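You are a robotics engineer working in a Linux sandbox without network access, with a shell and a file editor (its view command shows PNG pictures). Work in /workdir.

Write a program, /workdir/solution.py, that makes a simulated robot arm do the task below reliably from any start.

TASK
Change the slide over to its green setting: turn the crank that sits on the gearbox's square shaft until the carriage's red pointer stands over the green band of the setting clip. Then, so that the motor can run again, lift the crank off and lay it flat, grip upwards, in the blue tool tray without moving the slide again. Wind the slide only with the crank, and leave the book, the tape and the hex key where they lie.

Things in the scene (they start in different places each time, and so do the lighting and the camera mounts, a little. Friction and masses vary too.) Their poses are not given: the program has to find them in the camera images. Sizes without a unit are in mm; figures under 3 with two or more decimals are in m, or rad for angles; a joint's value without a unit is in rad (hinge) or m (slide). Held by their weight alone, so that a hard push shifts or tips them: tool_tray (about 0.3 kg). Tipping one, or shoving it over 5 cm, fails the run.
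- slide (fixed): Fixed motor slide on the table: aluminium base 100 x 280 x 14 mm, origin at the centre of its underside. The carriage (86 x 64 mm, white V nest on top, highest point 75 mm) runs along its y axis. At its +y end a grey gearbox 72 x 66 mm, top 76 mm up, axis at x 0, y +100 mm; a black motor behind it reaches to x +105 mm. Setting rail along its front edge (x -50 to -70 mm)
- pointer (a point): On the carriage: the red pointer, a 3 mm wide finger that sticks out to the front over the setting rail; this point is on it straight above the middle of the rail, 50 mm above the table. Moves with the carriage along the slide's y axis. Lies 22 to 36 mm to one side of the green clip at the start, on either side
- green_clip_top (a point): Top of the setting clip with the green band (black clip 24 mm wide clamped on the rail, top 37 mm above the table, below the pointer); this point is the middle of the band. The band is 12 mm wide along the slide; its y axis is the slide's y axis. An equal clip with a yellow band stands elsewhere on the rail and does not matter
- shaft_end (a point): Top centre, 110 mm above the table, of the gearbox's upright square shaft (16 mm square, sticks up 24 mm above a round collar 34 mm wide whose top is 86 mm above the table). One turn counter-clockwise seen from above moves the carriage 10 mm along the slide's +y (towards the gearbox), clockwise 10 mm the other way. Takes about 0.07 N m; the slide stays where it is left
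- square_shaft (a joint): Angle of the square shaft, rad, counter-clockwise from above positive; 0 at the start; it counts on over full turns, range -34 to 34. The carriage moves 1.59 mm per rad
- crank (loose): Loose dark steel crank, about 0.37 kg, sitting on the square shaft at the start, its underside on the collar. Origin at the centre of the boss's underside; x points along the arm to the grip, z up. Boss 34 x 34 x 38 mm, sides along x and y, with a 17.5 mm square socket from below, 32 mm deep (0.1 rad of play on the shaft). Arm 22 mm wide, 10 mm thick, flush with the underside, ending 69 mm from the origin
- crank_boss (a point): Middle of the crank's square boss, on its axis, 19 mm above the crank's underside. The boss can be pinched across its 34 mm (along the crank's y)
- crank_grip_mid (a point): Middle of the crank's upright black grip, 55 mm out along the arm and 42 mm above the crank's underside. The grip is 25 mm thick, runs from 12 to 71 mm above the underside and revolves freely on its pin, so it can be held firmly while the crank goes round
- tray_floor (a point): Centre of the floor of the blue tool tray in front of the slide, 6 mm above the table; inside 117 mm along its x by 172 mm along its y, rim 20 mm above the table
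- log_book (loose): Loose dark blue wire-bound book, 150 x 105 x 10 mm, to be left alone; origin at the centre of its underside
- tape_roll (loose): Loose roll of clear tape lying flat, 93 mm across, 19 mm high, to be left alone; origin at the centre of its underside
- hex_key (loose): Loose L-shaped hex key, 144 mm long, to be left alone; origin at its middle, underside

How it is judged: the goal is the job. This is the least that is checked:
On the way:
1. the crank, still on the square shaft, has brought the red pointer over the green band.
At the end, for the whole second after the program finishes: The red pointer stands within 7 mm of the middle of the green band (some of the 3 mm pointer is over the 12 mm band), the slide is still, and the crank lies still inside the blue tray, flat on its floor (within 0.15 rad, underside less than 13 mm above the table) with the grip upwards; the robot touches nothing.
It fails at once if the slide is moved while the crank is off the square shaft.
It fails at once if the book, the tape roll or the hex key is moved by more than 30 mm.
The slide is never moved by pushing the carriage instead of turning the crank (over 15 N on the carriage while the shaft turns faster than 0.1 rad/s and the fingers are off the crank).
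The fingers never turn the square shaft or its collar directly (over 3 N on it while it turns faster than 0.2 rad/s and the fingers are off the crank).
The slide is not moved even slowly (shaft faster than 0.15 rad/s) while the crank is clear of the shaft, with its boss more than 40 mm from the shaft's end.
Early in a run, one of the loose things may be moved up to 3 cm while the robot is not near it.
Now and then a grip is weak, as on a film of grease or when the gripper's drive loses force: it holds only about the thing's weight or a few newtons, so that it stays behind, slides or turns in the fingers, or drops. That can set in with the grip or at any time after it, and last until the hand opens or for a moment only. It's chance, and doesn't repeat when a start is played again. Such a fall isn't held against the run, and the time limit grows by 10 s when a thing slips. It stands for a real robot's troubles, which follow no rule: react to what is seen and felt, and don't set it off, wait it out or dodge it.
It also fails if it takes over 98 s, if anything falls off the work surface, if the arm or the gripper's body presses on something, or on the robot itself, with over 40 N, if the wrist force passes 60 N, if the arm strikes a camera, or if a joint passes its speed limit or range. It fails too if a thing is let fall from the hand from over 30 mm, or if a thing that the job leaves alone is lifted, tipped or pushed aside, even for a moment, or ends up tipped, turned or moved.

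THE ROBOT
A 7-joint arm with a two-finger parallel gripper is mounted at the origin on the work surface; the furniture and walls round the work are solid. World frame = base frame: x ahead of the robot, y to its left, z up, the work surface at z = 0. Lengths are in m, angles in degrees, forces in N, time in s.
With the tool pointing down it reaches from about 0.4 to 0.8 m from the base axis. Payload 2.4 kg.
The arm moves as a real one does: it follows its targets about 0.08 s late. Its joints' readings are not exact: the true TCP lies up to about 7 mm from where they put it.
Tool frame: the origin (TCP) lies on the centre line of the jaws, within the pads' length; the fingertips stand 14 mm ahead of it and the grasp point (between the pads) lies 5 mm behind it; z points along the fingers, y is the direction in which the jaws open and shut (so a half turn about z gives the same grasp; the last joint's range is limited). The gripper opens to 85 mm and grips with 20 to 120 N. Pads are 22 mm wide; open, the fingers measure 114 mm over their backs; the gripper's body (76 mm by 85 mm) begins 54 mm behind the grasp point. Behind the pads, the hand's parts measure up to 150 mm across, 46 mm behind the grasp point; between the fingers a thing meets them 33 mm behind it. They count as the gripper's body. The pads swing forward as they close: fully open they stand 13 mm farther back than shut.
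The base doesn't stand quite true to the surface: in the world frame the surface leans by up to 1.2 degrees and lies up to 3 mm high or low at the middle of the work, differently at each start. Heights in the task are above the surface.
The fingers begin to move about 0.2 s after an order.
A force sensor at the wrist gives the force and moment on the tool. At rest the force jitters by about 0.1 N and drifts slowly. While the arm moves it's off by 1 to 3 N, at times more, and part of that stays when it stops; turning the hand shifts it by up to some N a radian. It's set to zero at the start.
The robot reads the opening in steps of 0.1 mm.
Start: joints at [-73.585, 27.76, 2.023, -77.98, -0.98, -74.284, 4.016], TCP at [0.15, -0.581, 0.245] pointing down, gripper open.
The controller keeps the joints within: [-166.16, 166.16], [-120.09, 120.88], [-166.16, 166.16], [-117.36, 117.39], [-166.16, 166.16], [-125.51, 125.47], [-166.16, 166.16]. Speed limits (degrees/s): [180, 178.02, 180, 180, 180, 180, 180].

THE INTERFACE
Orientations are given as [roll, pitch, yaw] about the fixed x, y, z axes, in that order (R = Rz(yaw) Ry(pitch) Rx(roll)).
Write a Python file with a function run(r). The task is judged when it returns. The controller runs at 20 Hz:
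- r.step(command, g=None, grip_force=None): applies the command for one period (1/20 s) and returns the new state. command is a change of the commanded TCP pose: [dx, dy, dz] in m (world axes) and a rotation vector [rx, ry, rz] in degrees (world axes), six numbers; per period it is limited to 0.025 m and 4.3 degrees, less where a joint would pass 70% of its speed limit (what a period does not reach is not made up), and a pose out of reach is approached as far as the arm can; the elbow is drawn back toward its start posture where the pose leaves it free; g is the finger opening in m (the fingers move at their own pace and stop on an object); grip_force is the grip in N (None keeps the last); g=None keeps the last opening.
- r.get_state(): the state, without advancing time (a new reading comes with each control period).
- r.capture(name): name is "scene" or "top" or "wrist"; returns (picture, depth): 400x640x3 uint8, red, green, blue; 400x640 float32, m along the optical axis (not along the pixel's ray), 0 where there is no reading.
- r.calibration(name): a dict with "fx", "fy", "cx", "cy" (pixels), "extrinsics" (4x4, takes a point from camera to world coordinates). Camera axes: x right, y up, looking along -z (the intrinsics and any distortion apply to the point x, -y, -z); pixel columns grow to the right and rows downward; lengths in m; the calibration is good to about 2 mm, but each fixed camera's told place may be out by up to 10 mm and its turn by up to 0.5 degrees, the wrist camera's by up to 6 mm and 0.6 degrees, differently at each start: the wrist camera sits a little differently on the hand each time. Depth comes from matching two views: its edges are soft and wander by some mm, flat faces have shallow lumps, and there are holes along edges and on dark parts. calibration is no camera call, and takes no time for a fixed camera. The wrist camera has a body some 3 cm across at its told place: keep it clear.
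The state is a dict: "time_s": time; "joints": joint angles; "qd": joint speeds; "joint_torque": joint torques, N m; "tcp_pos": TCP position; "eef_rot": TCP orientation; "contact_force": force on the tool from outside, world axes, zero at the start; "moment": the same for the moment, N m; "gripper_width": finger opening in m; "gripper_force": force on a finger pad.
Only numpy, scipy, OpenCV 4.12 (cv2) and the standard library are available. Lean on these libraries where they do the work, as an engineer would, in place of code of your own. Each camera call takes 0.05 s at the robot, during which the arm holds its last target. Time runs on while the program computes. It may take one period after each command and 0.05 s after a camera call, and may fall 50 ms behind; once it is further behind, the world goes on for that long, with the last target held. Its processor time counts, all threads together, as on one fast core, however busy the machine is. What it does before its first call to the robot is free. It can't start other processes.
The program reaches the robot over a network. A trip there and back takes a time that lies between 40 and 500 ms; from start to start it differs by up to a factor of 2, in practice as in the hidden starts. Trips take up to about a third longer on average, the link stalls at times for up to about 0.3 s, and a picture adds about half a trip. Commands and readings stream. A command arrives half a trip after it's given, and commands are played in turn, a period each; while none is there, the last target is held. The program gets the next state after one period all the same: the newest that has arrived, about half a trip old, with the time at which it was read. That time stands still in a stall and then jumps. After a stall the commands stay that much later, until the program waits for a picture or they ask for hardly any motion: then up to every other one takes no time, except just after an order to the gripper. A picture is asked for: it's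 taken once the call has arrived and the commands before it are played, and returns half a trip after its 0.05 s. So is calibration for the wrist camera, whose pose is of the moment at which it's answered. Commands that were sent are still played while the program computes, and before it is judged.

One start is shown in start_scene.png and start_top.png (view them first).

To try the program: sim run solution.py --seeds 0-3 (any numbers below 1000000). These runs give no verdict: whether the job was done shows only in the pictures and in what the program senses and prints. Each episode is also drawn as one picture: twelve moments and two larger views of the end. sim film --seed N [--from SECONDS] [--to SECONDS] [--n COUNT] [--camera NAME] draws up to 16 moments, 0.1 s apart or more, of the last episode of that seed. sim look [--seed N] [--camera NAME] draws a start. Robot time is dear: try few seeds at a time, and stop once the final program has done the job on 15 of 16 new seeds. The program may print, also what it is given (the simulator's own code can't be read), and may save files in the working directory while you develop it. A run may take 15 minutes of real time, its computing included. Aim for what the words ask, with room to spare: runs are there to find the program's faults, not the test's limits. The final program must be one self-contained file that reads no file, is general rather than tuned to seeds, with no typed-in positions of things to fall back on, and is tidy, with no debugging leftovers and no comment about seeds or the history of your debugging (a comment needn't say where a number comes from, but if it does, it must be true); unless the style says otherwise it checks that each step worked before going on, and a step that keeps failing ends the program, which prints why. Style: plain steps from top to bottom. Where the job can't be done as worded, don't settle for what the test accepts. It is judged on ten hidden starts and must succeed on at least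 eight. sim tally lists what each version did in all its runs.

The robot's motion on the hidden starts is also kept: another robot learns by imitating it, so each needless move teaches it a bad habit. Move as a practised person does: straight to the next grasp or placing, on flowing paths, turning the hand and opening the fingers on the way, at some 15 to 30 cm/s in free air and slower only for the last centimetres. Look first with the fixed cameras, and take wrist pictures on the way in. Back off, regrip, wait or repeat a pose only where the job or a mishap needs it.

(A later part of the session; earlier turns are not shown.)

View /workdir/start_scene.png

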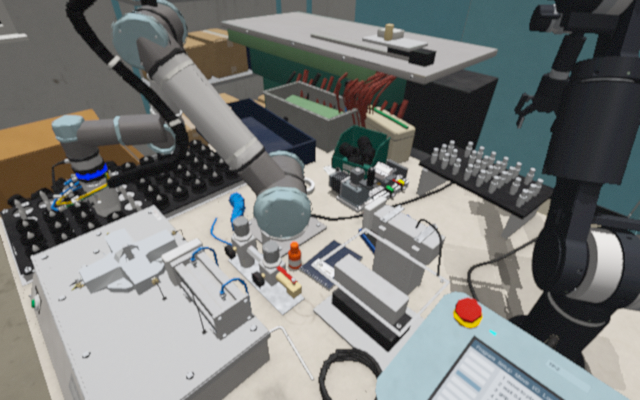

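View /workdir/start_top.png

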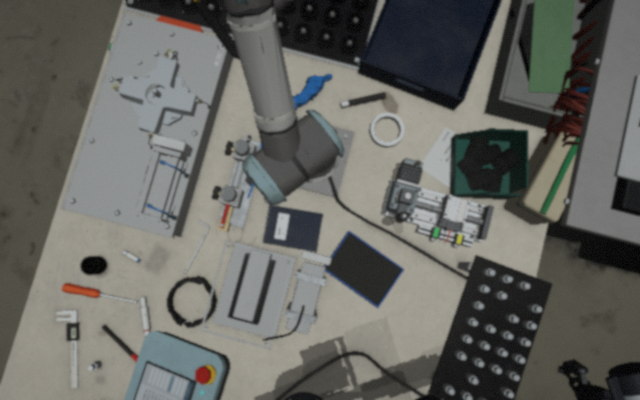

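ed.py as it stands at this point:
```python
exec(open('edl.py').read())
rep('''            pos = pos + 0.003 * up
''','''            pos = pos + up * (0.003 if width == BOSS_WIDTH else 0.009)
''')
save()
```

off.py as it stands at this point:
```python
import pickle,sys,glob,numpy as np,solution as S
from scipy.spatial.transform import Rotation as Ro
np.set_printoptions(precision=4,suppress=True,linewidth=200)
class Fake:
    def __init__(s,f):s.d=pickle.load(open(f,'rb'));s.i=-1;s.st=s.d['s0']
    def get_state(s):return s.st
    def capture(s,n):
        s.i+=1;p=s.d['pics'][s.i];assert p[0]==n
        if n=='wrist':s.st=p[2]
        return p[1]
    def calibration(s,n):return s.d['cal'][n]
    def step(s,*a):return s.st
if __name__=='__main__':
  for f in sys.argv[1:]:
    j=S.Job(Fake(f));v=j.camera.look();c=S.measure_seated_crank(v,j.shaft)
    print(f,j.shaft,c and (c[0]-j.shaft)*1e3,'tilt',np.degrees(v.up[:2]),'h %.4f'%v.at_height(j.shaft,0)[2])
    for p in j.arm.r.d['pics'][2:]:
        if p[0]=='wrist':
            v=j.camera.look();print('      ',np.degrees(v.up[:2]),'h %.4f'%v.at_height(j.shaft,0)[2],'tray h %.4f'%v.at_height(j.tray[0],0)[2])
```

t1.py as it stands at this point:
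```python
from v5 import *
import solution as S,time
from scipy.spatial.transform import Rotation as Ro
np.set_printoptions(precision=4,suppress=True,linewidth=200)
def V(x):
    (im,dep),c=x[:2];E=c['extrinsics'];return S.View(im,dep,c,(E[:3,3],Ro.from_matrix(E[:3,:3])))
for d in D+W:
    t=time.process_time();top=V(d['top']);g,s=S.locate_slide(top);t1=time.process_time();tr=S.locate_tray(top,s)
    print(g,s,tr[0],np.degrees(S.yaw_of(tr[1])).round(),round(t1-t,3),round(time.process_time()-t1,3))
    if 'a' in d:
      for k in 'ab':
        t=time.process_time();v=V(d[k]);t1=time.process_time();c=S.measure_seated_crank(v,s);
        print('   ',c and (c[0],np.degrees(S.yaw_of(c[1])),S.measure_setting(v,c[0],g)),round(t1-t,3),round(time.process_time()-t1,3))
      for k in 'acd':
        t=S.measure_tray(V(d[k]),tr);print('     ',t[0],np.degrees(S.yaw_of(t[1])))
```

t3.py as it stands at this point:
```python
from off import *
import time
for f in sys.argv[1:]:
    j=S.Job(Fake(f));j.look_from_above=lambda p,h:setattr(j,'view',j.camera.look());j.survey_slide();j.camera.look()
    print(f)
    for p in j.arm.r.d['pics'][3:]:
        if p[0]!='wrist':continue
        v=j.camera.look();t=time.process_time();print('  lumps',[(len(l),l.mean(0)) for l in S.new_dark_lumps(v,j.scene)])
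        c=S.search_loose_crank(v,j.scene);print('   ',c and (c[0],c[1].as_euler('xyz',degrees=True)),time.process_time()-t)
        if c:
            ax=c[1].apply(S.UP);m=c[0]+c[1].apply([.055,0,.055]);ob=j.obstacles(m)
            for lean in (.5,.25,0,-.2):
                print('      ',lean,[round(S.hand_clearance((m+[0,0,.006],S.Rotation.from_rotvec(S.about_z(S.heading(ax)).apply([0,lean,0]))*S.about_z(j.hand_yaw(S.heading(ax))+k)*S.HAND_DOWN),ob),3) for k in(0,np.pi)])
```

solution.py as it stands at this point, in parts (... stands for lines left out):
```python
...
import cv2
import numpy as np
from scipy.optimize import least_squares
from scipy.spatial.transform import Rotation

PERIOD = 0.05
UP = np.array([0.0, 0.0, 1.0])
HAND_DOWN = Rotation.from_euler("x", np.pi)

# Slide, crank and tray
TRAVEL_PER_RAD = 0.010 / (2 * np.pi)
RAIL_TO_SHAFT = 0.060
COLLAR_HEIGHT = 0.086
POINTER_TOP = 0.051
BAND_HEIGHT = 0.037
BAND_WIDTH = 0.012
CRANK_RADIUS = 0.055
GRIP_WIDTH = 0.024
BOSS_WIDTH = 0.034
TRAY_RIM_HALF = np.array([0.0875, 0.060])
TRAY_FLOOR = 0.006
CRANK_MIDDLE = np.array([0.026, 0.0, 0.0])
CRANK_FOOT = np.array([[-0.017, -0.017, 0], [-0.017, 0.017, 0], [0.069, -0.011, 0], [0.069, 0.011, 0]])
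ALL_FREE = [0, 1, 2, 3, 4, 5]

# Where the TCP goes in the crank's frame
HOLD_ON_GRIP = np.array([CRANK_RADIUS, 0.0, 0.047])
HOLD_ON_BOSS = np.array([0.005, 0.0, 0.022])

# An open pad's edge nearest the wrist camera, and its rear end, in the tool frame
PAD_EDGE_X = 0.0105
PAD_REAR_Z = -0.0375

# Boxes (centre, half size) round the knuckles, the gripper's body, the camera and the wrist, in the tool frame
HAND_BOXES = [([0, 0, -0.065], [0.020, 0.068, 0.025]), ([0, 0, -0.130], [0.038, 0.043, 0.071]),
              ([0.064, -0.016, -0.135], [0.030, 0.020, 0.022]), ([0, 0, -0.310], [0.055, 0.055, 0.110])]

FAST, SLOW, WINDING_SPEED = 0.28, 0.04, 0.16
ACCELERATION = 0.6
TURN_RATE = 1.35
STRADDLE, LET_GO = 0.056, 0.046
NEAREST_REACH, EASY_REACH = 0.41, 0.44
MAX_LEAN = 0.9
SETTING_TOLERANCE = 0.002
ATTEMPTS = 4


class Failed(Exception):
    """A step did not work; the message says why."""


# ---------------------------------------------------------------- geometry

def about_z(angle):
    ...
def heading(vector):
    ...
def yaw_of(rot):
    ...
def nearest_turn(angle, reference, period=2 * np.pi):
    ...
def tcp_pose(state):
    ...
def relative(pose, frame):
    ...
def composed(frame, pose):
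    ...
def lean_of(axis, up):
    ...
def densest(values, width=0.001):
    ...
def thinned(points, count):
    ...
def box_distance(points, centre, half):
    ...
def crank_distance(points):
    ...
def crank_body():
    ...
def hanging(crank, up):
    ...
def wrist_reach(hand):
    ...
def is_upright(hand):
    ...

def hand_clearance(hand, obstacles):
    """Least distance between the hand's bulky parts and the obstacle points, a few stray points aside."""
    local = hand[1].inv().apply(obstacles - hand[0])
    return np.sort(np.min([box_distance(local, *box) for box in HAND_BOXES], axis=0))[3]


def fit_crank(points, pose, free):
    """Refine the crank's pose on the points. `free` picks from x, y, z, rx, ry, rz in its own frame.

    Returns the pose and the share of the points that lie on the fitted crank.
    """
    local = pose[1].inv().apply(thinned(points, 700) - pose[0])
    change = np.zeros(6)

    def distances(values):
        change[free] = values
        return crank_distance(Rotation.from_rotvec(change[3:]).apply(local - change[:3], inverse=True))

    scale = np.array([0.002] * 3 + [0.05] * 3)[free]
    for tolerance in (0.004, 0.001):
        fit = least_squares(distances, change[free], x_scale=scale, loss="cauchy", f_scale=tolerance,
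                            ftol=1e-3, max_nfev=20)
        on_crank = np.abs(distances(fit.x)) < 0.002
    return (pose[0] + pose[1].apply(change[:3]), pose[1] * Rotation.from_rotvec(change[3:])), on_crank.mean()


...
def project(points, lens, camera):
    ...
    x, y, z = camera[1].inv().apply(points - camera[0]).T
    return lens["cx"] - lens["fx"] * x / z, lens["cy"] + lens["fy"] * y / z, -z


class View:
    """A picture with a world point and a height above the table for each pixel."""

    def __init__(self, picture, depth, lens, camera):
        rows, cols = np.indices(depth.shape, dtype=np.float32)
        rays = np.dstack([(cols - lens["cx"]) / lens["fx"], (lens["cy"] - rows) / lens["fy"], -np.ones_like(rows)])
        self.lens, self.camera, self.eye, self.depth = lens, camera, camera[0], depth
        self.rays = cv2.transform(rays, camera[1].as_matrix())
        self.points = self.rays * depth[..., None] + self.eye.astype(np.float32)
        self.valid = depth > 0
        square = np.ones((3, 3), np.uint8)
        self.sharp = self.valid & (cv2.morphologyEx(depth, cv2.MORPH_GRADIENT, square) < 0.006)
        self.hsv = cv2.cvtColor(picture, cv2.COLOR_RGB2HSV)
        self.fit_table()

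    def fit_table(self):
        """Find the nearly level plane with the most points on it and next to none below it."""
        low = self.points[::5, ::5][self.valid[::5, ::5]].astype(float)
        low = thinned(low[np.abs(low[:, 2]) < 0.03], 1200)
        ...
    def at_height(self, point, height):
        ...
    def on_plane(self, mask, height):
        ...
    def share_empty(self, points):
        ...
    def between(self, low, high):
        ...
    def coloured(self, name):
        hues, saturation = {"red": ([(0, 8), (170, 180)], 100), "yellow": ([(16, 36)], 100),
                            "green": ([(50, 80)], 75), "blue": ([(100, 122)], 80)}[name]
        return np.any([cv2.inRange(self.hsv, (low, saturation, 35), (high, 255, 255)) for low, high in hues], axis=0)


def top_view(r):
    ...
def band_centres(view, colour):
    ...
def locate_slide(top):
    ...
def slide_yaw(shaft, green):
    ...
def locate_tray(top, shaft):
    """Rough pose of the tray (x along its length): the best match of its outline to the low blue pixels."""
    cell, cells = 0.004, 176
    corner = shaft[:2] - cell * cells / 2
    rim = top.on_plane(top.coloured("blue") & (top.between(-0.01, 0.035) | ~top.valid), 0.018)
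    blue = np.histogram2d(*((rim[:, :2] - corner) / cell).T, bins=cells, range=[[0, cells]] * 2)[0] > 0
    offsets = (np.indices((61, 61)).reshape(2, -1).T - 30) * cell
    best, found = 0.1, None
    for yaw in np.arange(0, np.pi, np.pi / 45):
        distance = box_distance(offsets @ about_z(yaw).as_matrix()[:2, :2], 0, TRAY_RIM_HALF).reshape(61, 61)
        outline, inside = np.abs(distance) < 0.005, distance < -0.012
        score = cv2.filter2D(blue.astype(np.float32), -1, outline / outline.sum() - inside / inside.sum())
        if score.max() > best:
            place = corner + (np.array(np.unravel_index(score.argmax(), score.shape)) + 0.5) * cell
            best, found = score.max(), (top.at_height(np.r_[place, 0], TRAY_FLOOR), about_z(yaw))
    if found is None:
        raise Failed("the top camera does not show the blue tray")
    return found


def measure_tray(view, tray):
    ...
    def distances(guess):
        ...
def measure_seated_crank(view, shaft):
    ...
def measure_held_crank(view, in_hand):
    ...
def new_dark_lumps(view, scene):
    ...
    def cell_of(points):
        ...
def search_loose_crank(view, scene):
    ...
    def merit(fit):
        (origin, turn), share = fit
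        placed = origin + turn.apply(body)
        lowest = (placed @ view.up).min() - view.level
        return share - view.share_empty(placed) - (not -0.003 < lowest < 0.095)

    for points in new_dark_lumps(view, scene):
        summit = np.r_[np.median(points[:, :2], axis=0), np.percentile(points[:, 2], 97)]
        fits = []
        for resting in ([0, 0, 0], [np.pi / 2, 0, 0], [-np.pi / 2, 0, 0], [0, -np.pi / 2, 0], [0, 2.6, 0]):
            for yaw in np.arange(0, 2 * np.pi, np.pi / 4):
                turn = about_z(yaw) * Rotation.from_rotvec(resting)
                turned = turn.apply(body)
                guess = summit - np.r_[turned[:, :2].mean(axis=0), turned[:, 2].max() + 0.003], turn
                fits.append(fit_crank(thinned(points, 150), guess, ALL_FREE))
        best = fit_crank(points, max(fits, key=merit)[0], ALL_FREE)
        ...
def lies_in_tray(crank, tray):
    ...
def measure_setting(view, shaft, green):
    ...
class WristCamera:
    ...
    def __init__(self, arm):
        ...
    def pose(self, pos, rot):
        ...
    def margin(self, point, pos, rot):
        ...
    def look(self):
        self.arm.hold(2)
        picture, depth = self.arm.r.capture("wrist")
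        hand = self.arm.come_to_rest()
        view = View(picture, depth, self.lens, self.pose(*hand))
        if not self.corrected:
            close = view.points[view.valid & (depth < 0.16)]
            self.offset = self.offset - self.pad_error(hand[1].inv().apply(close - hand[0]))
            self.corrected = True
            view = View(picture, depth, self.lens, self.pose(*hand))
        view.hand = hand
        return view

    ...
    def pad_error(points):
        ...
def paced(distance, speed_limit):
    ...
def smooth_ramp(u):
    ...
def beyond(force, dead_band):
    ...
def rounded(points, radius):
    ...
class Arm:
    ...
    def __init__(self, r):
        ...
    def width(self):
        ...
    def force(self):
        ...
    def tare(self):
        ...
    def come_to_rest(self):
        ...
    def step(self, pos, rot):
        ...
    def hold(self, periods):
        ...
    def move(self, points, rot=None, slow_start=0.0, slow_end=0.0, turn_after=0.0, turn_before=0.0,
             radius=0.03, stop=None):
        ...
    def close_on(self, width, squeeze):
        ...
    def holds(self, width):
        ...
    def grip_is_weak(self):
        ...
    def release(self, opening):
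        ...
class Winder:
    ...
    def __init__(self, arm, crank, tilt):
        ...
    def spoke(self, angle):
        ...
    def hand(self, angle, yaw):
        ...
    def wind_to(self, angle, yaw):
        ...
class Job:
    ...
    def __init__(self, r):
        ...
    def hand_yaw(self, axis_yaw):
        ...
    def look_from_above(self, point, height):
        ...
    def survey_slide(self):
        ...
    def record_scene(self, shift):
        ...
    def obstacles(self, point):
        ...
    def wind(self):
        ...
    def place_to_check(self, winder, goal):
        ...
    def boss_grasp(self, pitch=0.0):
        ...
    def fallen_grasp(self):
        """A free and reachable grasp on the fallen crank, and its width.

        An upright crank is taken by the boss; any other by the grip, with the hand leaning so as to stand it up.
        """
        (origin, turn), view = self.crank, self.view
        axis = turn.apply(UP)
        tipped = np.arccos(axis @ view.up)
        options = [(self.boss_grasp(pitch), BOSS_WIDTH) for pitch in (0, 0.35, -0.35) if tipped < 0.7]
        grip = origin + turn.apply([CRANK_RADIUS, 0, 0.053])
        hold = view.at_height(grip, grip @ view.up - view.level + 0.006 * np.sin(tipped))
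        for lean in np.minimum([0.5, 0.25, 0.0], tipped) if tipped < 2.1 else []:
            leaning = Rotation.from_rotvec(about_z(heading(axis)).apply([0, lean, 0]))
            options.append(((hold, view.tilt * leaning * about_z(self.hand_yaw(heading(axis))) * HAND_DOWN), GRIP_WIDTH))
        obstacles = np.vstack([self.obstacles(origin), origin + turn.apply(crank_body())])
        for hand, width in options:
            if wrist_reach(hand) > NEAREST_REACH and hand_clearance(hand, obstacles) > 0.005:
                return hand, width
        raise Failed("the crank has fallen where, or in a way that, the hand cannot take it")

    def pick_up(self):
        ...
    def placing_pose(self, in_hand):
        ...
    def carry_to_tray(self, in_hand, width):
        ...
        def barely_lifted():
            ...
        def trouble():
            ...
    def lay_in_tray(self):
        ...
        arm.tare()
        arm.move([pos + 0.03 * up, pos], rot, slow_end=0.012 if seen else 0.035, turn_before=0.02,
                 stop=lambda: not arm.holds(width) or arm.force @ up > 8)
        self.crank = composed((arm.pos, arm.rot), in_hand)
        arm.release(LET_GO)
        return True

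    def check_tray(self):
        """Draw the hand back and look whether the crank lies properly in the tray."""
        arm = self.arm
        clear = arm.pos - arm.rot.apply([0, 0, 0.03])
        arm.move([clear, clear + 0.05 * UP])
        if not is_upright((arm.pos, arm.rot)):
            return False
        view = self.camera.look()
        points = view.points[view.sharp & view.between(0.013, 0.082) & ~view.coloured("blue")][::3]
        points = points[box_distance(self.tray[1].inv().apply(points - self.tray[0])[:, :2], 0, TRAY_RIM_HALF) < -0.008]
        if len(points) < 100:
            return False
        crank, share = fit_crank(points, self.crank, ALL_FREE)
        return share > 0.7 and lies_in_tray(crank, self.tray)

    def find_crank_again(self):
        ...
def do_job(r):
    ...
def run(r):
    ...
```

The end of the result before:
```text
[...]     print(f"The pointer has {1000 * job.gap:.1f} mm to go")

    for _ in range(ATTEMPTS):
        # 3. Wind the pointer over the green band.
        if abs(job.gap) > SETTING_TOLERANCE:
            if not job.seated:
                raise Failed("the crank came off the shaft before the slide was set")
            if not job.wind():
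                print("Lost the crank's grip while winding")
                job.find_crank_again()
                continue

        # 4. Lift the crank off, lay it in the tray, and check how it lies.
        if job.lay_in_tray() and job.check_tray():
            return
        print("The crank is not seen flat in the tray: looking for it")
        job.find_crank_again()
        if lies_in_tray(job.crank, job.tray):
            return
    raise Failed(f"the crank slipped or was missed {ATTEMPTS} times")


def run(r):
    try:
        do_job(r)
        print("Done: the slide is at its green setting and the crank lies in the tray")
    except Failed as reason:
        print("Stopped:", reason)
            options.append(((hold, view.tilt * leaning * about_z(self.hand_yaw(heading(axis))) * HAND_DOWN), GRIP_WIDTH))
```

```bash
cd /workdir; cat > ed.py <<'E'
exec(open('edl.py').read())
rep("ALL_FREE = [0, 1, 2, 3, 4, 5]\n","")
rep("def fit_crank(points, pose, free):","def fit_crank(points, pose, free=(0, 1, 2, 3, 4, 5)):")
s=s.replace(", ALL_FREE)",")")
rep("    change = np.zeros(6)\n","    free, change = list(free), np.zeros(6)\n")
a=s.index("FAST, SLOW, WINDING_SPEED");b=s.index("class Failed")
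s=s[:a]+'''FAST, SLOW, WINDING_SPEED = 0.28, 0.04, 0.16  # m/s
ACCELERATION = 0.6                            # m/s^2
TURN_RATE = 1.35                              # rad/s
STRADDLE, LET_GO = 0.056, 0.046               # finger openings: astride the crank, and inside the tray
NEAREST_REACH, EASY_REACH = 0.41, 0.44        # wrist's distance from the base axis
MAX_LEAN = 0.9                                # of the hand, when standing up a tipped crank
SETTING_TOLERANCE = 0.002                     # pointer from the middle of the band
ATTEMPTS = 4


'''+s[b:]
rep('''            options.append(((hold, view.tilt * leaning * about_z(self.hand_yaw(heading(axis))) * HAND_DOWN), GRIP_WIDTH))
''','''            rot = view.tilt * leaning * about_z(self.hand_yaw(heading(axis))) * HAND_DOWN
            options.append(((hold, rot), GRIP_WIDTH))
''')
rep("tipped = np.arccos(axis @ view.up)","tipped = np.arccos(np.clip(axis @ view.up, -1, 1))")
rep('''depth, lens, camera):
        rows''','''depth, lens, camera, hand=None):
        self.hand = hand
        rows''')
rep("        view.hand = hand\n","")
s=s.replace("View(picture, depth, self.lens, self.pose(*hand))","View(picture, depth, self.lens, self.pose(*hand), hand)")
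rep('''    def check_tray(self):
        """Draw the hand back and look whether the crank lies properly in the tray."""''','''    def check_tray(self):
        """Draw the hand back and look whether the crank lies properly in the tray. A leaning hand cannot tell."""''')
save()
E
python3 ed.py; sed -n 345,700p solution.py
cat > t9.py <<'E'
from off import *
import collections
for name,fn in dict(plain=lambda i:i,dark=lambda i:i*.6,haze=lambda i:i*.78+28,bright=lambda i:i*1.3,warm=lambda i:i*[1.08,1,.88],cool=lambda i:i*[.9,1,1.1]).items():
    res=[]
    for f in sorted(glob.glob('d/r[56]*.pkl')):
        r=Fake(f)
        if len(r.d['pics'])<5 or f in('d/r5071440038.pkl','d/r5091160428.pkl','d/r5368292866.pkl'):continue
        r.d['pics']=[(n,(np.clip(fn(im.astype(float)),0,255).astype(np.uint8),dp),s,k) for n,(im,dp),s,k in r.d['pics'][:4]]
        try:
            j=S.Job(r);t=j.tray[0];j.look_from_above=lambda p,h:setattr(j,'view',j.camera.look());assert j.survey_slide()
            g=S.measure_setting(j.camera.look(),j.shaft,j.green);tr=S.measure_tray(j.camera.look(),j.tray)
            res.append((j.gap,g[1] if g else np.nan,*t[:2],*(tr[0][:2] if tr else [np.nan]*2)))
        except Exception as e:print(name,f,repr(e));res.append([np.nan]*6)
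    res=np.array(res)
    if name=='plain':ref=res
    print(name,len(res),'nan',np.isnan(res).sum(0),'max dev mm',np.nanmax(abs(res-ref),0)*1e3)
E
python3 t9.py
```

```text
        return None
    for swing in (0, 0.4, -0.4, 0.8, -0.8):
        guess = composed((np.zeros(3), Rotation.from_rotvec([0, swing, 0])), in_hand)
        pose, share = fit_crank(points, guess, [0, 2, 4])
        if share > 0.8:
            return pose
    return None


def new_dark_lumps(view, scene):
    """Point clusters, largest first, of dark things that stand above the scene as it was first seen."""
    cell, cells = 0.004, 250
    corner = view.hand[0][:2] - cell * cells / 2

    def cell_of(points):
        return tuple(np.clip((points[:, :2] - corner) / cell, 0, cells - 1).astype(int).T)

    relief = np.zeros((cells, cells), np.float32)
    np.maximum.at(relief, cell_of(scene), scene @ view.up - view.level)
    relief = cv2.dilate(relief, np.ones((3, 3), np.uint8))
    light = view.hsv[..., 2]
    dark = light < 0.7 * np.median(light[view.between(-0.002, 0.002)])
    seen = view.sharp & view.between(0.014, 0.165) & dark & ~view.coloured("blue")
    points = view.points[seen]
    points = points[view.height[seen] > relief[cell_of(points)] + 0.005]
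    taken = np.zeros((cells, cells), np.uint8)
    taken[cell_of(points)] = 1
    labels = cv2.connectedComponents(cv2.dilate(taken, np.ones((7, 7), np.uint8)))[1][cell_of(points)]
    sizes = np.bincount(labels, minlength=1)
    return [points[labels == label] for label in np.argsort(-sizes)[:3] if sizes[label] > 900]


def search_loose_crank(view, scene):
    """Pose of a fallen crank, however it lies, or None."""
    body = crank_body()

    def merit(fit):
        (origin, turn), share = fit
        placed = origin + turn.apply(body)
        lowest = (placed @ view.up).min() - view.level
        return share - view.share_empty(placed) - (not -0.003 < lowest < 0.095)

    for points in new_dark_lumps(view, scene):
        summit = np.r_[np.median(points[:, :2], axis=0), np.percentile(points[:, 2], 97)]
        fits = []
        for resting in ([0, 0, 0], [np.pi / 2, 0, 0], [-np.pi / 2, 0, 0], [0, -np.pi / 2, 0], [0, 2.6, 0]):
            for yaw in np.arange(0, 2 * np.pi, np.pi / 4):
                turn = about_z(yaw) * Rotation.from_rotvec(resting)
                turned = turn.apply(body)
                guess = summit - np.r_[turned[:, :2].mean(axis=0), turned[:, 2].max() + 0.003], turn
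                fits.append(fit_crank(thinned(points, 150), guess))
        best = fit_crank(points, max(fits, key=merit)[0])
        if merit(best) > 0.75:
            return best[0]
    return None


def lies_in_tray(crank, tray):
    """Whether the crank stands flat on the tray's floor, grip upwards, clear of the rim."""
    pos, rot = relative(crank, tray)
    foot = pos + rot.apply(CRANK_FOOT)
    return (rot.apply(UP)[2] > np.cos(0.08) and abs(pos[2]) < 0.004
            and box_distance(foot[:, :2], 0, TRAY_RIM_HALF).max() < -0.001)


def measure_setting(view, shaft, green):
    """The green band's centre and the pointer's way to it along the slide's +y, or None if either is not seen."""
    band = view.on_plane(view.coloured("green") & view.between(BAND_HEIGHT - 0.003, 0.055), BAND_HEIGHT)
    band = band[np.linalg.norm(band[:, :2] - green[:2], axis=1) < 0.045]
    if len(band) < 60:
        return None
    green = np.median(band, axis=0)
    axes = about_z(slide_yaw(shaft, green))
    x, y, _ = axes.inv().apply(view.on_plane(view.coloured("red"), POINTER_TOP) - green).T
    pointer = y[(np.abs(x) < 0.008) & (np.abs(y) < 0.06)]
    if len(pointer) < 15:
        return None
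    low, high = np.percentile(axes.inv().apply(band - green)[:, 1], [2, 98])
    middle = (low + high) / 2
    if high - low < BAND_WIDTH - 0.0015:
        # The pointer hides one edge of the band: go by the other.
        hidden = axes.inv().apply(view.on_plane(view.coloured("red"), BAND_HEIGHT) - green)[:, 1]
        middle = low + BAND_WIDTH / 2 if np.median(hidden) > middle else high - BAND_WIDTH / 2
    return green, middle - np.median(pointer)


class WristCamera:
    """The wrist camera; its first picture, with the hand wide open, corrects its told place on the hand."""

    def __init__(self, arm):
        self.arm = arm
        self.lens = arm.r.calibration("wrist")
        place = np.array(self.lens["extrinsics"])
        self.offset = arm.rot.inv().apply(place[:3, 3] - arm.pos)
        self.rot = arm.rot.inv() * Rotation.from_matrix(place[:3, :3])
        self.corrected = False

    def pose(self, pos, rot):
        return pos + rot.apply(self.offset), rot * self.rot

    def margin(self, point, pos, rot):
        """By how many pixels the point would be inside the picture and above the fingers, at this hand pose."""
        col, row, _ = project(point, self.lens, self.pose(pos, rot))
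        return min(col, 640 - col, row, 260 - row)

    def look(self):
        self.arm.hold(2)
        picture, depth = self.arm.r.capture("wrist")
        hand = self.arm.come_to_rest()
        view = View(picture, depth, self.lens, self.pose(*hand), hand)
        if not self.corrected:
            close = view.points[view.valid & (depth < 0.16)]
            self.offset = self.offset - self.pad_error(hand[1].inv().apply(close - hand[0]))
            self.corrected = True
            view = View(picture, depth, self.lens, self.pose(*hand), hand)
        return view

    @staticmethod
    def pad_error(points):
        """How far the open pads appear from where they are, in the tool frame."""
        x, y, z = points.T
        corners = []
        for side in (-1, 1):
            pad = (z > -0.028) & (z < -0.008) & (np.abs(side * y - 0.045) < 0.012) & (np.abs(x) < 0.02)
            if pad.sum() < 100:
                raise Failed("the wrist camera does not show the finger pads")
            edge, face = densest(x[pad]), densest(y[pad])
            rear = ((z > -0.047) & (z < -0.028) & (np.abs(side * (y - face) - 0.004) < 0.0025)
                    & (np.abs(x - edge + 0.005) < 0.0035))
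            corners.append([edge, face, densest(z[rear]) if rear.sum() > 20 else PAD_REAR_Z])
        return np.mean(corners, axis=0) - [PAD_EDGE_X, 0, PAD_REAR_Z]


# ---------------------------------------------------------------- moving

def paced(distance, speed_limit):
    """Distance reached at each period along a path, from rest to rest within the speed limits."""
    squared = np.broadcast_to(speed_limit, distance.shape) ** 2
    squared[[0, -1]] = 0
    ramp = 2 * ACCELERATION * distance
    squared = np.minimum(np.minimum.accumulate(squared - ramp) + ramp,
                         np.minimum.accumulate((squared + ramp)[::-1])[::-1] - ramp)
    speed = np.sqrt(np.maximum(squared, 0))
    times = np.r_[0, np.cumsum(2 * np.diff(distance) / (speed[1:] + speed[:-1] + 1e-9))]
    ticks = np.interp(np.linspace(0, times[-1], int(times[-1] / PERIOD) + 2), times, distance)
    return np.convolve(np.r_[ticks[0], ticks, ticks[-1], ticks[-1]], [0.25, 0.5, 0.25], "valid")


def smooth_ramp(u):
    """From 0 to 1 at an even rate, eased over the first and last fifth."""
    return (np.minimum(u, 0.2) ** 2 / 0.4 + np.maximum(u - 0.2, 0) - np.maximum(u - 0.8, 0) ** 2 / 0.4) / 0.8


def beyond(force, dead_band):
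    """The part of a force outside the sensor's dead band, kept within 20 N."""
    return np.clip(force - np.clip(force, -dead_band, dead_band), -20, 20)


def rounded(points, radius):
    """Closely spaced points along the polyline with its corners rounded off."""
    u = np.linspace(0, 1, 40, endpoint=False)[:, None]
    pieces, start = [], points[0]
    for before, corner, after in zip(points, points[1:], points[2:]):
        entry, leave = (corner + (end - corner) * min(0.5, radius / (np.linalg.norm(end - corner) + 1e-9))
                        for end in (before, after))
        pieces += [start + u * (entry - start), (1 - u) ** 2 * entry + 2 * u * (1 - u) * corner + u ** 2 * leave]
        start = leave
    path = np.vstack(pieces + [start + u * (points[-1] - start), points[-1]])
    return path[np.r_[True, np.linalg.norm(np.diff(path, axis=0), axis=1) > 1e-7]]


class Arm:
    """Keeps the commanded pose and streams smooth moves."""

    def __init__(self, r):
        self.r = r
        self.state = r.get_state()
        self.pos, self.rot = tcp_pose(self.state)
        self.opening, self.squeeze = None, None
        self.tare()

    @property
    def width(self):
        return self.state["gripper_width"]

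    @property
    def force(self):
        return self.state["contact_force"] - self.zero

    def tare(self):
        self.zero = np.array(self.state["contact_force"])

    def come_to_rest(self):
        """Wait until the arm is at its target; returns the measured pose.

        If it stands still elsewhere, the target was out of reach: go on from where it is.
        """
        self.state = self.r.get_state()
        still_since = self.state["time_s"]
        for _ in range(40):
            if np.linalg.norm(self.state["tcp_pos"] - self.pos) < 0.005:
                break
            self.hold(1)
            if np.abs(self.state["qd"]).max() > 1:
                still_since = self.state["time_s"]
            elif self.state["time_s"] > still_since + 0.5:
                self.pos, self.rot = tcp_pose(self.state)
        return tcp_pose(self.state)

    def step(self, pos, rot):
        turn = (rot * self.rot.inv()).as_rotvec(degrees=True)
        self.state = self.r.step(np.r_[pos - self.pos, turn], self.opening, self.squeeze)
        self.pos, self.rot = pos, rot

    def hold(self, periods):
        for _ in range(periods):
            self.step(self.pos, self.rot)

    def move(self, points, rot=None, slow_start=0.0, slow_end=0.0, turn_after=0.0, turn_before=0.0,
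             radius=0.03, stop=None):
        """Flow through the points, turning the hand on the way. Returns False if `stop` ended the move.

        Over the slow start the hand gives way to sideways forces.
        """
        path = rounded(np.array([self.pos, *points]), radius)
        if len(path) < 3:
            return True
        legs = np.diff(path, axis=0)
        lengths = np.linalg.norm(legs, axis=1)
        along = np.r_[0, np.cumsum(lengths)]
        bend = np.linalg.norm(np.diff(legs / lengths[:, None], axis=0), axis=1) / lengths[1:]
        limit = np.minimum(FAST, np.sqrt(2 * ACCELERATION / (np.r_[0, bend, 0] + 1e-6)))
        limit[(along < slow_start) | (along > along[-1] - slow_end)] = SLOW

        first = self.rot
        turn = np.zeros(3) if rot is None else (rot * first.inv()).as_rotvec()
        begin = min(turn_after, 0.6 * along[-1])
        end = max(along[-1] - max(slow_end, turn_before), begin + 0.3 * along[-1])
        share = np.interp(along, np.linspace(begin, end, 41), smooth_ramp(np.linspace(0, 1, 41)))
        limit = np.minimum(limit, TURN_RATE / (np.linalg.norm(turn) * np.gradient(share, along) + 1e-6))

        give = np.zeros(3)
        for s in paced(along, limit):
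            if s < slow_start:
                give[:2] += 2e-5 * beyond(self.force[:2], 2)
            pos = np.array([np.interp(s, along, axis) for axis in path.T]) + give
            self.step(pos, Rotation.from_rotvec(turn * np.interp(s, along, share)) * first)
            if stop and stop():
                return False
        return True

    def close_on(self, width, squeeze):
        """Close the fingers; True if they come to rest on something of this width."""
        self.opening, self.squeeze = 0.0, squeeze
        for _ in range(40):
            before = self.state
            self.hold(1)
            if self.width < width - 0.005:
                return False
            at_rest = self.state["time_s"] > before["time_s"] and before["gripper_width"] - self.width < 0.0003
            if self.holds(width) and (at_rest or self.state["gripper_force"] > 0.5 * squeeze):
                return True
        return False

    def holds(self, width):
        return abs(self.width - width) < 0.004

    def grip_is_weak(self):
        return self.state["gripper_force"] < 0.3 * self.squeeze

    def release(self, opening):
        """Open the fingers, and wait only until they have let go."""
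        held, self.opening = self.width, opening
        for _ in range(30):
            self.hold(1)
            if self.width > min(held + 0.002, opening - 0.002):
                return
        raise Failed("the fingers do not open")


class Winder:
    """Leads the held grip round the shaft, and shifts the circle to keep the sideways force small."""

    def __init__(self, arm, crank, tilt):
        self.arm, self.tilt = arm, tilt
        self.angle = yaw_of(tilt.inv() * crank[1])
        self.yaw = yaw_of(tilt.inv() * arm.rot)
        self.radius = CRANK_RADIUS
        self.centre = arm.pos - self.spoke(self.angle) * self.radius
        self.rise = 0.0

    def spoke(self, angle):
        return self.tilt.apply([np.cos(angle), np.sin(angle), 0])

    def hand(self, angle, yaw):
        return self.centre + self.spoke(angle) * self.radius, self.tilt * about_z(yaw) * HAND_DOWN

    def wind_to(self, angle, yaw):
        """Wind to the crank angle while the hand turns to the yaw. Returns False if the grip is lost."""
        arm, up = self.arm, self.tilt.apply(UP)
        first_angle, first_yaw = self.angle, self.yaw
        length = abs(angle - first_angle) * CRANK_RADIUS
        if length < 0.001:
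            return True
        speed = min(WINDING_SPEED, TURN_RATE * length / (abs(yaw - first_yaw) + 1e-6))
        for share in paced(np.linspace(0, length, 400), speed) / length:
            outward = arm.state["tcp_pos"] - self.centre
            outward -= up * (outward @ up)
            outward /= np.linalg.norm(outward)
            pull = beyond(arm.force @ outward, 2)
            self.centre = self.centre + 1.0e-5 * pull * outward
            self.radius += 0.4e-5 * pull
            wanted = 0.0015 if arm.force @ up < 4 else 0.004
            self.rise = max(self.rise, min(self.rise + 0.0002, wanted))
            self.angle = first_angle + share * (angle - first_angle)
            self.yaw = first_yaw + share * (yaw - first_yaw)
            pos, rot = self.hand(self.angle, self.yaw)
            arm.step(pos + up * self.rise, rot)
            if not arm.holds(GRIP_WIDTH) or arm.grip_is_weak() or np.linalg.norm(arm.force) > 35:
                return False
        return True


# ---------------------------------------------------------------- the job

class Job:
    """What is known of the scene, and the steps of the job."""

    def __init__(self, r):
        self.arm = Arm(r)
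        self.top = top_view(r)
        self.camera = WristCamera(self.arm)
        self.green, self.shaft = locate_slide(self.top)
        self.tray = locate_tray(self.top, self.shaft)
        # With the hand at this yaw the shaft and the clips lie side by side in the wrist picture.
        self.side_on = nearest_turn(slide_yaw(self.shaft, self.green) - 0.33, heading(self.shaft))
        self.view = self.crank = self.gap = self.scene = None
        self.seated = True

    def hand_yaw(self, axis_yaw):
        """Of the two yaws that line the hand up with an axis, the one that turns the camera clockwise of the arm."""
        return nearest_turn(axis_yaw, heading(self.shaft) - 0.95, np.pi)

    def look_from_above(self, point, height):
        """Take a wrist picture with the TCP at this height over the point, rising out of the clutter first."""
        arm = self.arm
        pos, rot = self.top.at_height(point, height), about_z(self.side_on) * HAND_DOWN
        climb = pos[2] - 0.02 - arm.pos[2]
        if climb > 0:
            arm.move([arm.pos + UP * climb, pos], rot, turn_after=climb - 0.02)
        else:
            arm.move([pos], rot)
        self.view = self.camera.look()

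    def survey_slide(self):
        """Measure the crank on the shaft and the pointer's distance from the band. False if the crank is off."""
plain 26 nan [0 0 0 0 0 0] max dev mm [0. 0. 0. 0. 0. 0.]
dark 26 nan [0 0 0 0 0 0] max dev mm [0.1603 0.1588 3.9996 3.9999 0.3012 0.4336]
haze 26 nan [0 0 0 0 2 2] max dev mm [  0.1417   0.2868 531.9908 196.0234   0.4581   0.4853]
bright 26 nan [0 0 0 0 0 0] max dev mm [0.0483 0.0868 0.     0.     0.2352 0.1873]
warm 26 nan [0 0 0 0 3 3] max dev mm [  0.1317   0.0824 531.9908 196.0234   0.4288   0.5023]
cool d/r5073243732.pkl Failed('the top camera does not show the slide with its clips and crank')
cool d/r5484041037.pkl Failed('the top camera does not show the slide with its clips and crank')
cool d/r5806068761.pkl Failed('the top camera does not show the slide with its clips and crank')
cool d/r5972690912.pkl Failed('the top camera does not show the slide with its clips and crank')
cool 26 nan [4 4 4 4 4 4] max dev mm [0.1087 0.1471 3.9988 3.9989 0.2769 0.3868]
```

```bash
cd /workdir; cp solution.py bak.py; cat > ed.py <<'E'
exec(open('edl.py').read())
rep('''        self.hsv = cv2.cvtColor(picture, cv2.COLOR_RGB2HSV)
        self.fit_table()
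''','''        self.fit_table()
        # Balance the colours on the table, whatever the light.
        table = np.median(picture[::5, ::5][self.between(-0.003, 0.003)[::5, ::5]], axis=0)
        self.rgb = cv2.transform(picture, np.diag(table.mean() * TABLE_TINT / table))
        self.hsv = cv2.cvtColor(self.rgb, cv2.COLOR_RGB2HSV)
''')
rep('''TRAY_FLOOR = 0.006
''','''TRAY_FLOOR = 0.006
TABLE_TINT = np.array([1.02, 1.01, 0.97])
''')
rep('''    rim = top.on_plane(top.coloured("blue") & (top.between(-0.01, 0.035) | ~top.valid), 0.018)
    blue = np.histogram2d(*((rim[:, :2] - corner) / cell).T, bins=cells, range=[[0, cells]] * 2)[0] > 0
''','''    blueness = (top.rgb[..., 2] - top.rgb[..., :2].mean(axis=2)).clip(0, 25) / 25
    low = (blueness > 0.2) & (top.between(-0.01, 0.035) | ~top.valid)
    places = np.round((top.on_plane(low, 0.018)[:, :2] - corner) / cell).astype(int).clip(0, cells - 1)
    blue = np.zeros((cells, cells), np.float32)
    np.maximum.at(blue, tuple(places.T), blueness[low])
''')
rep("blue.astype(np.float32), -1","blue, -1")
rep("corner + (np.array(np.unravel_index(score.argmax(), score.shape)) + 0.5) * cell","corner + np.array(np.unravel_index(score.argmax(), score.shape)) * cell")
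rep('''"yellow": ([(16, 36)], 100)''','''"yellow": ([(16, 38)], 80)''')
rep('''"green": ([(50, 80)], 75), "blue": ([(100, 122)], 80)''','''"green": ([(50, 80)], 70), "blue": ([(100, 122)], 70)''')
rep("# Slide, crank and tray","# Table, slide, crank and tray")
save()
E
python3 ed.py; python3 t9.py; cat > t10.py <<'E'
from off import *
import cv2,time
F=[]
for f in sorted(glob.glob('d/r*.pkl')):
    r=Fake(f);top=S.top_view(r);g,s=S.locate_slide(top);sc=[];o=cv2.filter2D
    def ff(*a):
        x=o(*a);sc.append(x);return x
    S.cv2.filter2D=ff;t=S.locate_tray(top,s);S.cv2.filter2D=o
    m=np.max(sc,0);i,k=np.unravel_index(m.argmax(),m.shape);b=m.max();m[max(0,i-15):i+15,max(0,k-15):k+15]=0
    F.append((b,m.max(),*t[0][:2],len(S.band_centres(top,'green')),len(S.band_centres(top,'yellow'))))
F=np.array(F);print(F.min(0),F.max(0),(F[:,0]/F[:,1]).min())
E
python3 t10.py;  OMP_NUM_THREADS=1 python3 t1.py | head -9;  OMP_NUM_THREADS=1 python3 t3.py d/r5404939953.pkl d/r5484041037.pkl d/r6238420231.pkl | grep -v float64
```

```text
plain 26 nan [0 0 0 0 0 0] max dev mm [0. 0. 0. 0. 0. 0.]
dark 26 nan [0 0 0 0 0 0] max dev mm [0.1768 0.1604 0.     0.     0.4824 0.6623]
haze 26 nan [0 0 0 0 0 0] max dev mm [0.1325 0.1305 0.     0.     0.3145 0.2688]
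bright 26 nan [0 0 0 0 0 0] max dev mm [0.1025 0.0514 0.0001 3.9989 0.419  0.6772]
warm 26 nan [0 0 0 0 0 0] max dev mm [0.0452 0.046  0.     0.     0.2213 0.3639]
cool 26 nan [0 0 0 0 0 0] max dev mm [0.0612 0.0192 0.     0.     0.2598 0.3081]
[ 0.6114  0.2785  0.3954 -0.1778  1.      1.    ] [ 0.8981  0.4798  0.4262 -0.1404  2.      1.    ] 1.7596850753849027
[ 0.474  -0.4119  0.0354] [ 0.5735 -0.2572  0.0865] [ 0.4135 -0.1652  0.0032] 52.0 0.034 0.102
[ 0.4814 -0.3801  0.0365] [ 0.5978 -0.2504  0.0884] [ 0.4217 -0.1625  0.0087] 52.0 0.027 0.11
[ 0.4875 -0.3783  0.0382] [ 0.6063 -0.2546  0.0882] [ 0.4143 -0.1667  0.0099] 48.0 0.026 0.101
[ 0.4837 -0.3587  0.0327] [ 0.5691 -0.1943  0.0812] [ 0.4012 -0.1583  0.0044] 60.0 0.025 0.099
[ 0.5062 -0.3082  0.022 ] [ 0.5992 -0.2222  0.0722] [ 0.4072 -0.1581 -0.0061] 56.0 0.03 0.106
[ 0.5049 -0.3362  0.0404] [ 0.5946 -0.2494  0.0882] [ 0.4067 -0.1574  0.01  ] 56.0 0.03 0.097
[ 0.4817 -0.3688  0.0313] [ 0.6016 -0.2349  0.0793] [ 0.4096 -0.1669  0.0008] 56.0 0.026 0.099
[ 0.4886 -0.3559  0.0289] [ 0.5982 -0.2184  0.0819] [ 0.4182 -0.1624  0.0005] 52.0 0.024 0.097
[ 0.4934 -0.3815  0.0274] [ 0.6095 -0.2533  0.0767] [ 0.4136 -0.1653  0.0011] 52.0 0.023 0.099
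d/r5404939953.pkl
  lumps [(4546, array([ 0.6427, -0.1252,  0.0331], dtype=float32)), (1506, array([ 0.5444, -0.3235,  0.0534], dtype=float32))]
    (array([ 0.6328, -0.1563,  0.0171]), array([-89.7766,  -5.837 ,  32.492 ])) 0.640987223
  lumps [(4379, array([ 0.6442, -0.1253,  0.0339], dtype=float32)), (2078, array([ 0.5554, -0.3234,  0.0553], dtype=float32))]
    (array([ 0.633 , -0.1574,  0.0179]), array([-90.3612,  -6.089 ,  32.5026])) 0.691879828
  lumps []
    None 0.016453653999999984
d/r5484041037.pkl
  lumps [(3771, array([ 0.3131, -0.1824,  0.0343], dtype=float32))]
    (array([ 0.3127, -0.2151,  0.0273]), array([105.8436,  -0.2219, 138.3147])) 0.6837727350000002
d/r6238420231.pkl
  lumps [(2744, array([ 0.5348, -0.1904,  0.0294], dtype=float32)), (1065, array([ 0.5368, -0.3218,  0.0494], dtype=float32))]
    (array([ 0.4974, -0.2024,  0.0155]), array([90.6617, -0.3503, 71.5022])) 0.748876026
```

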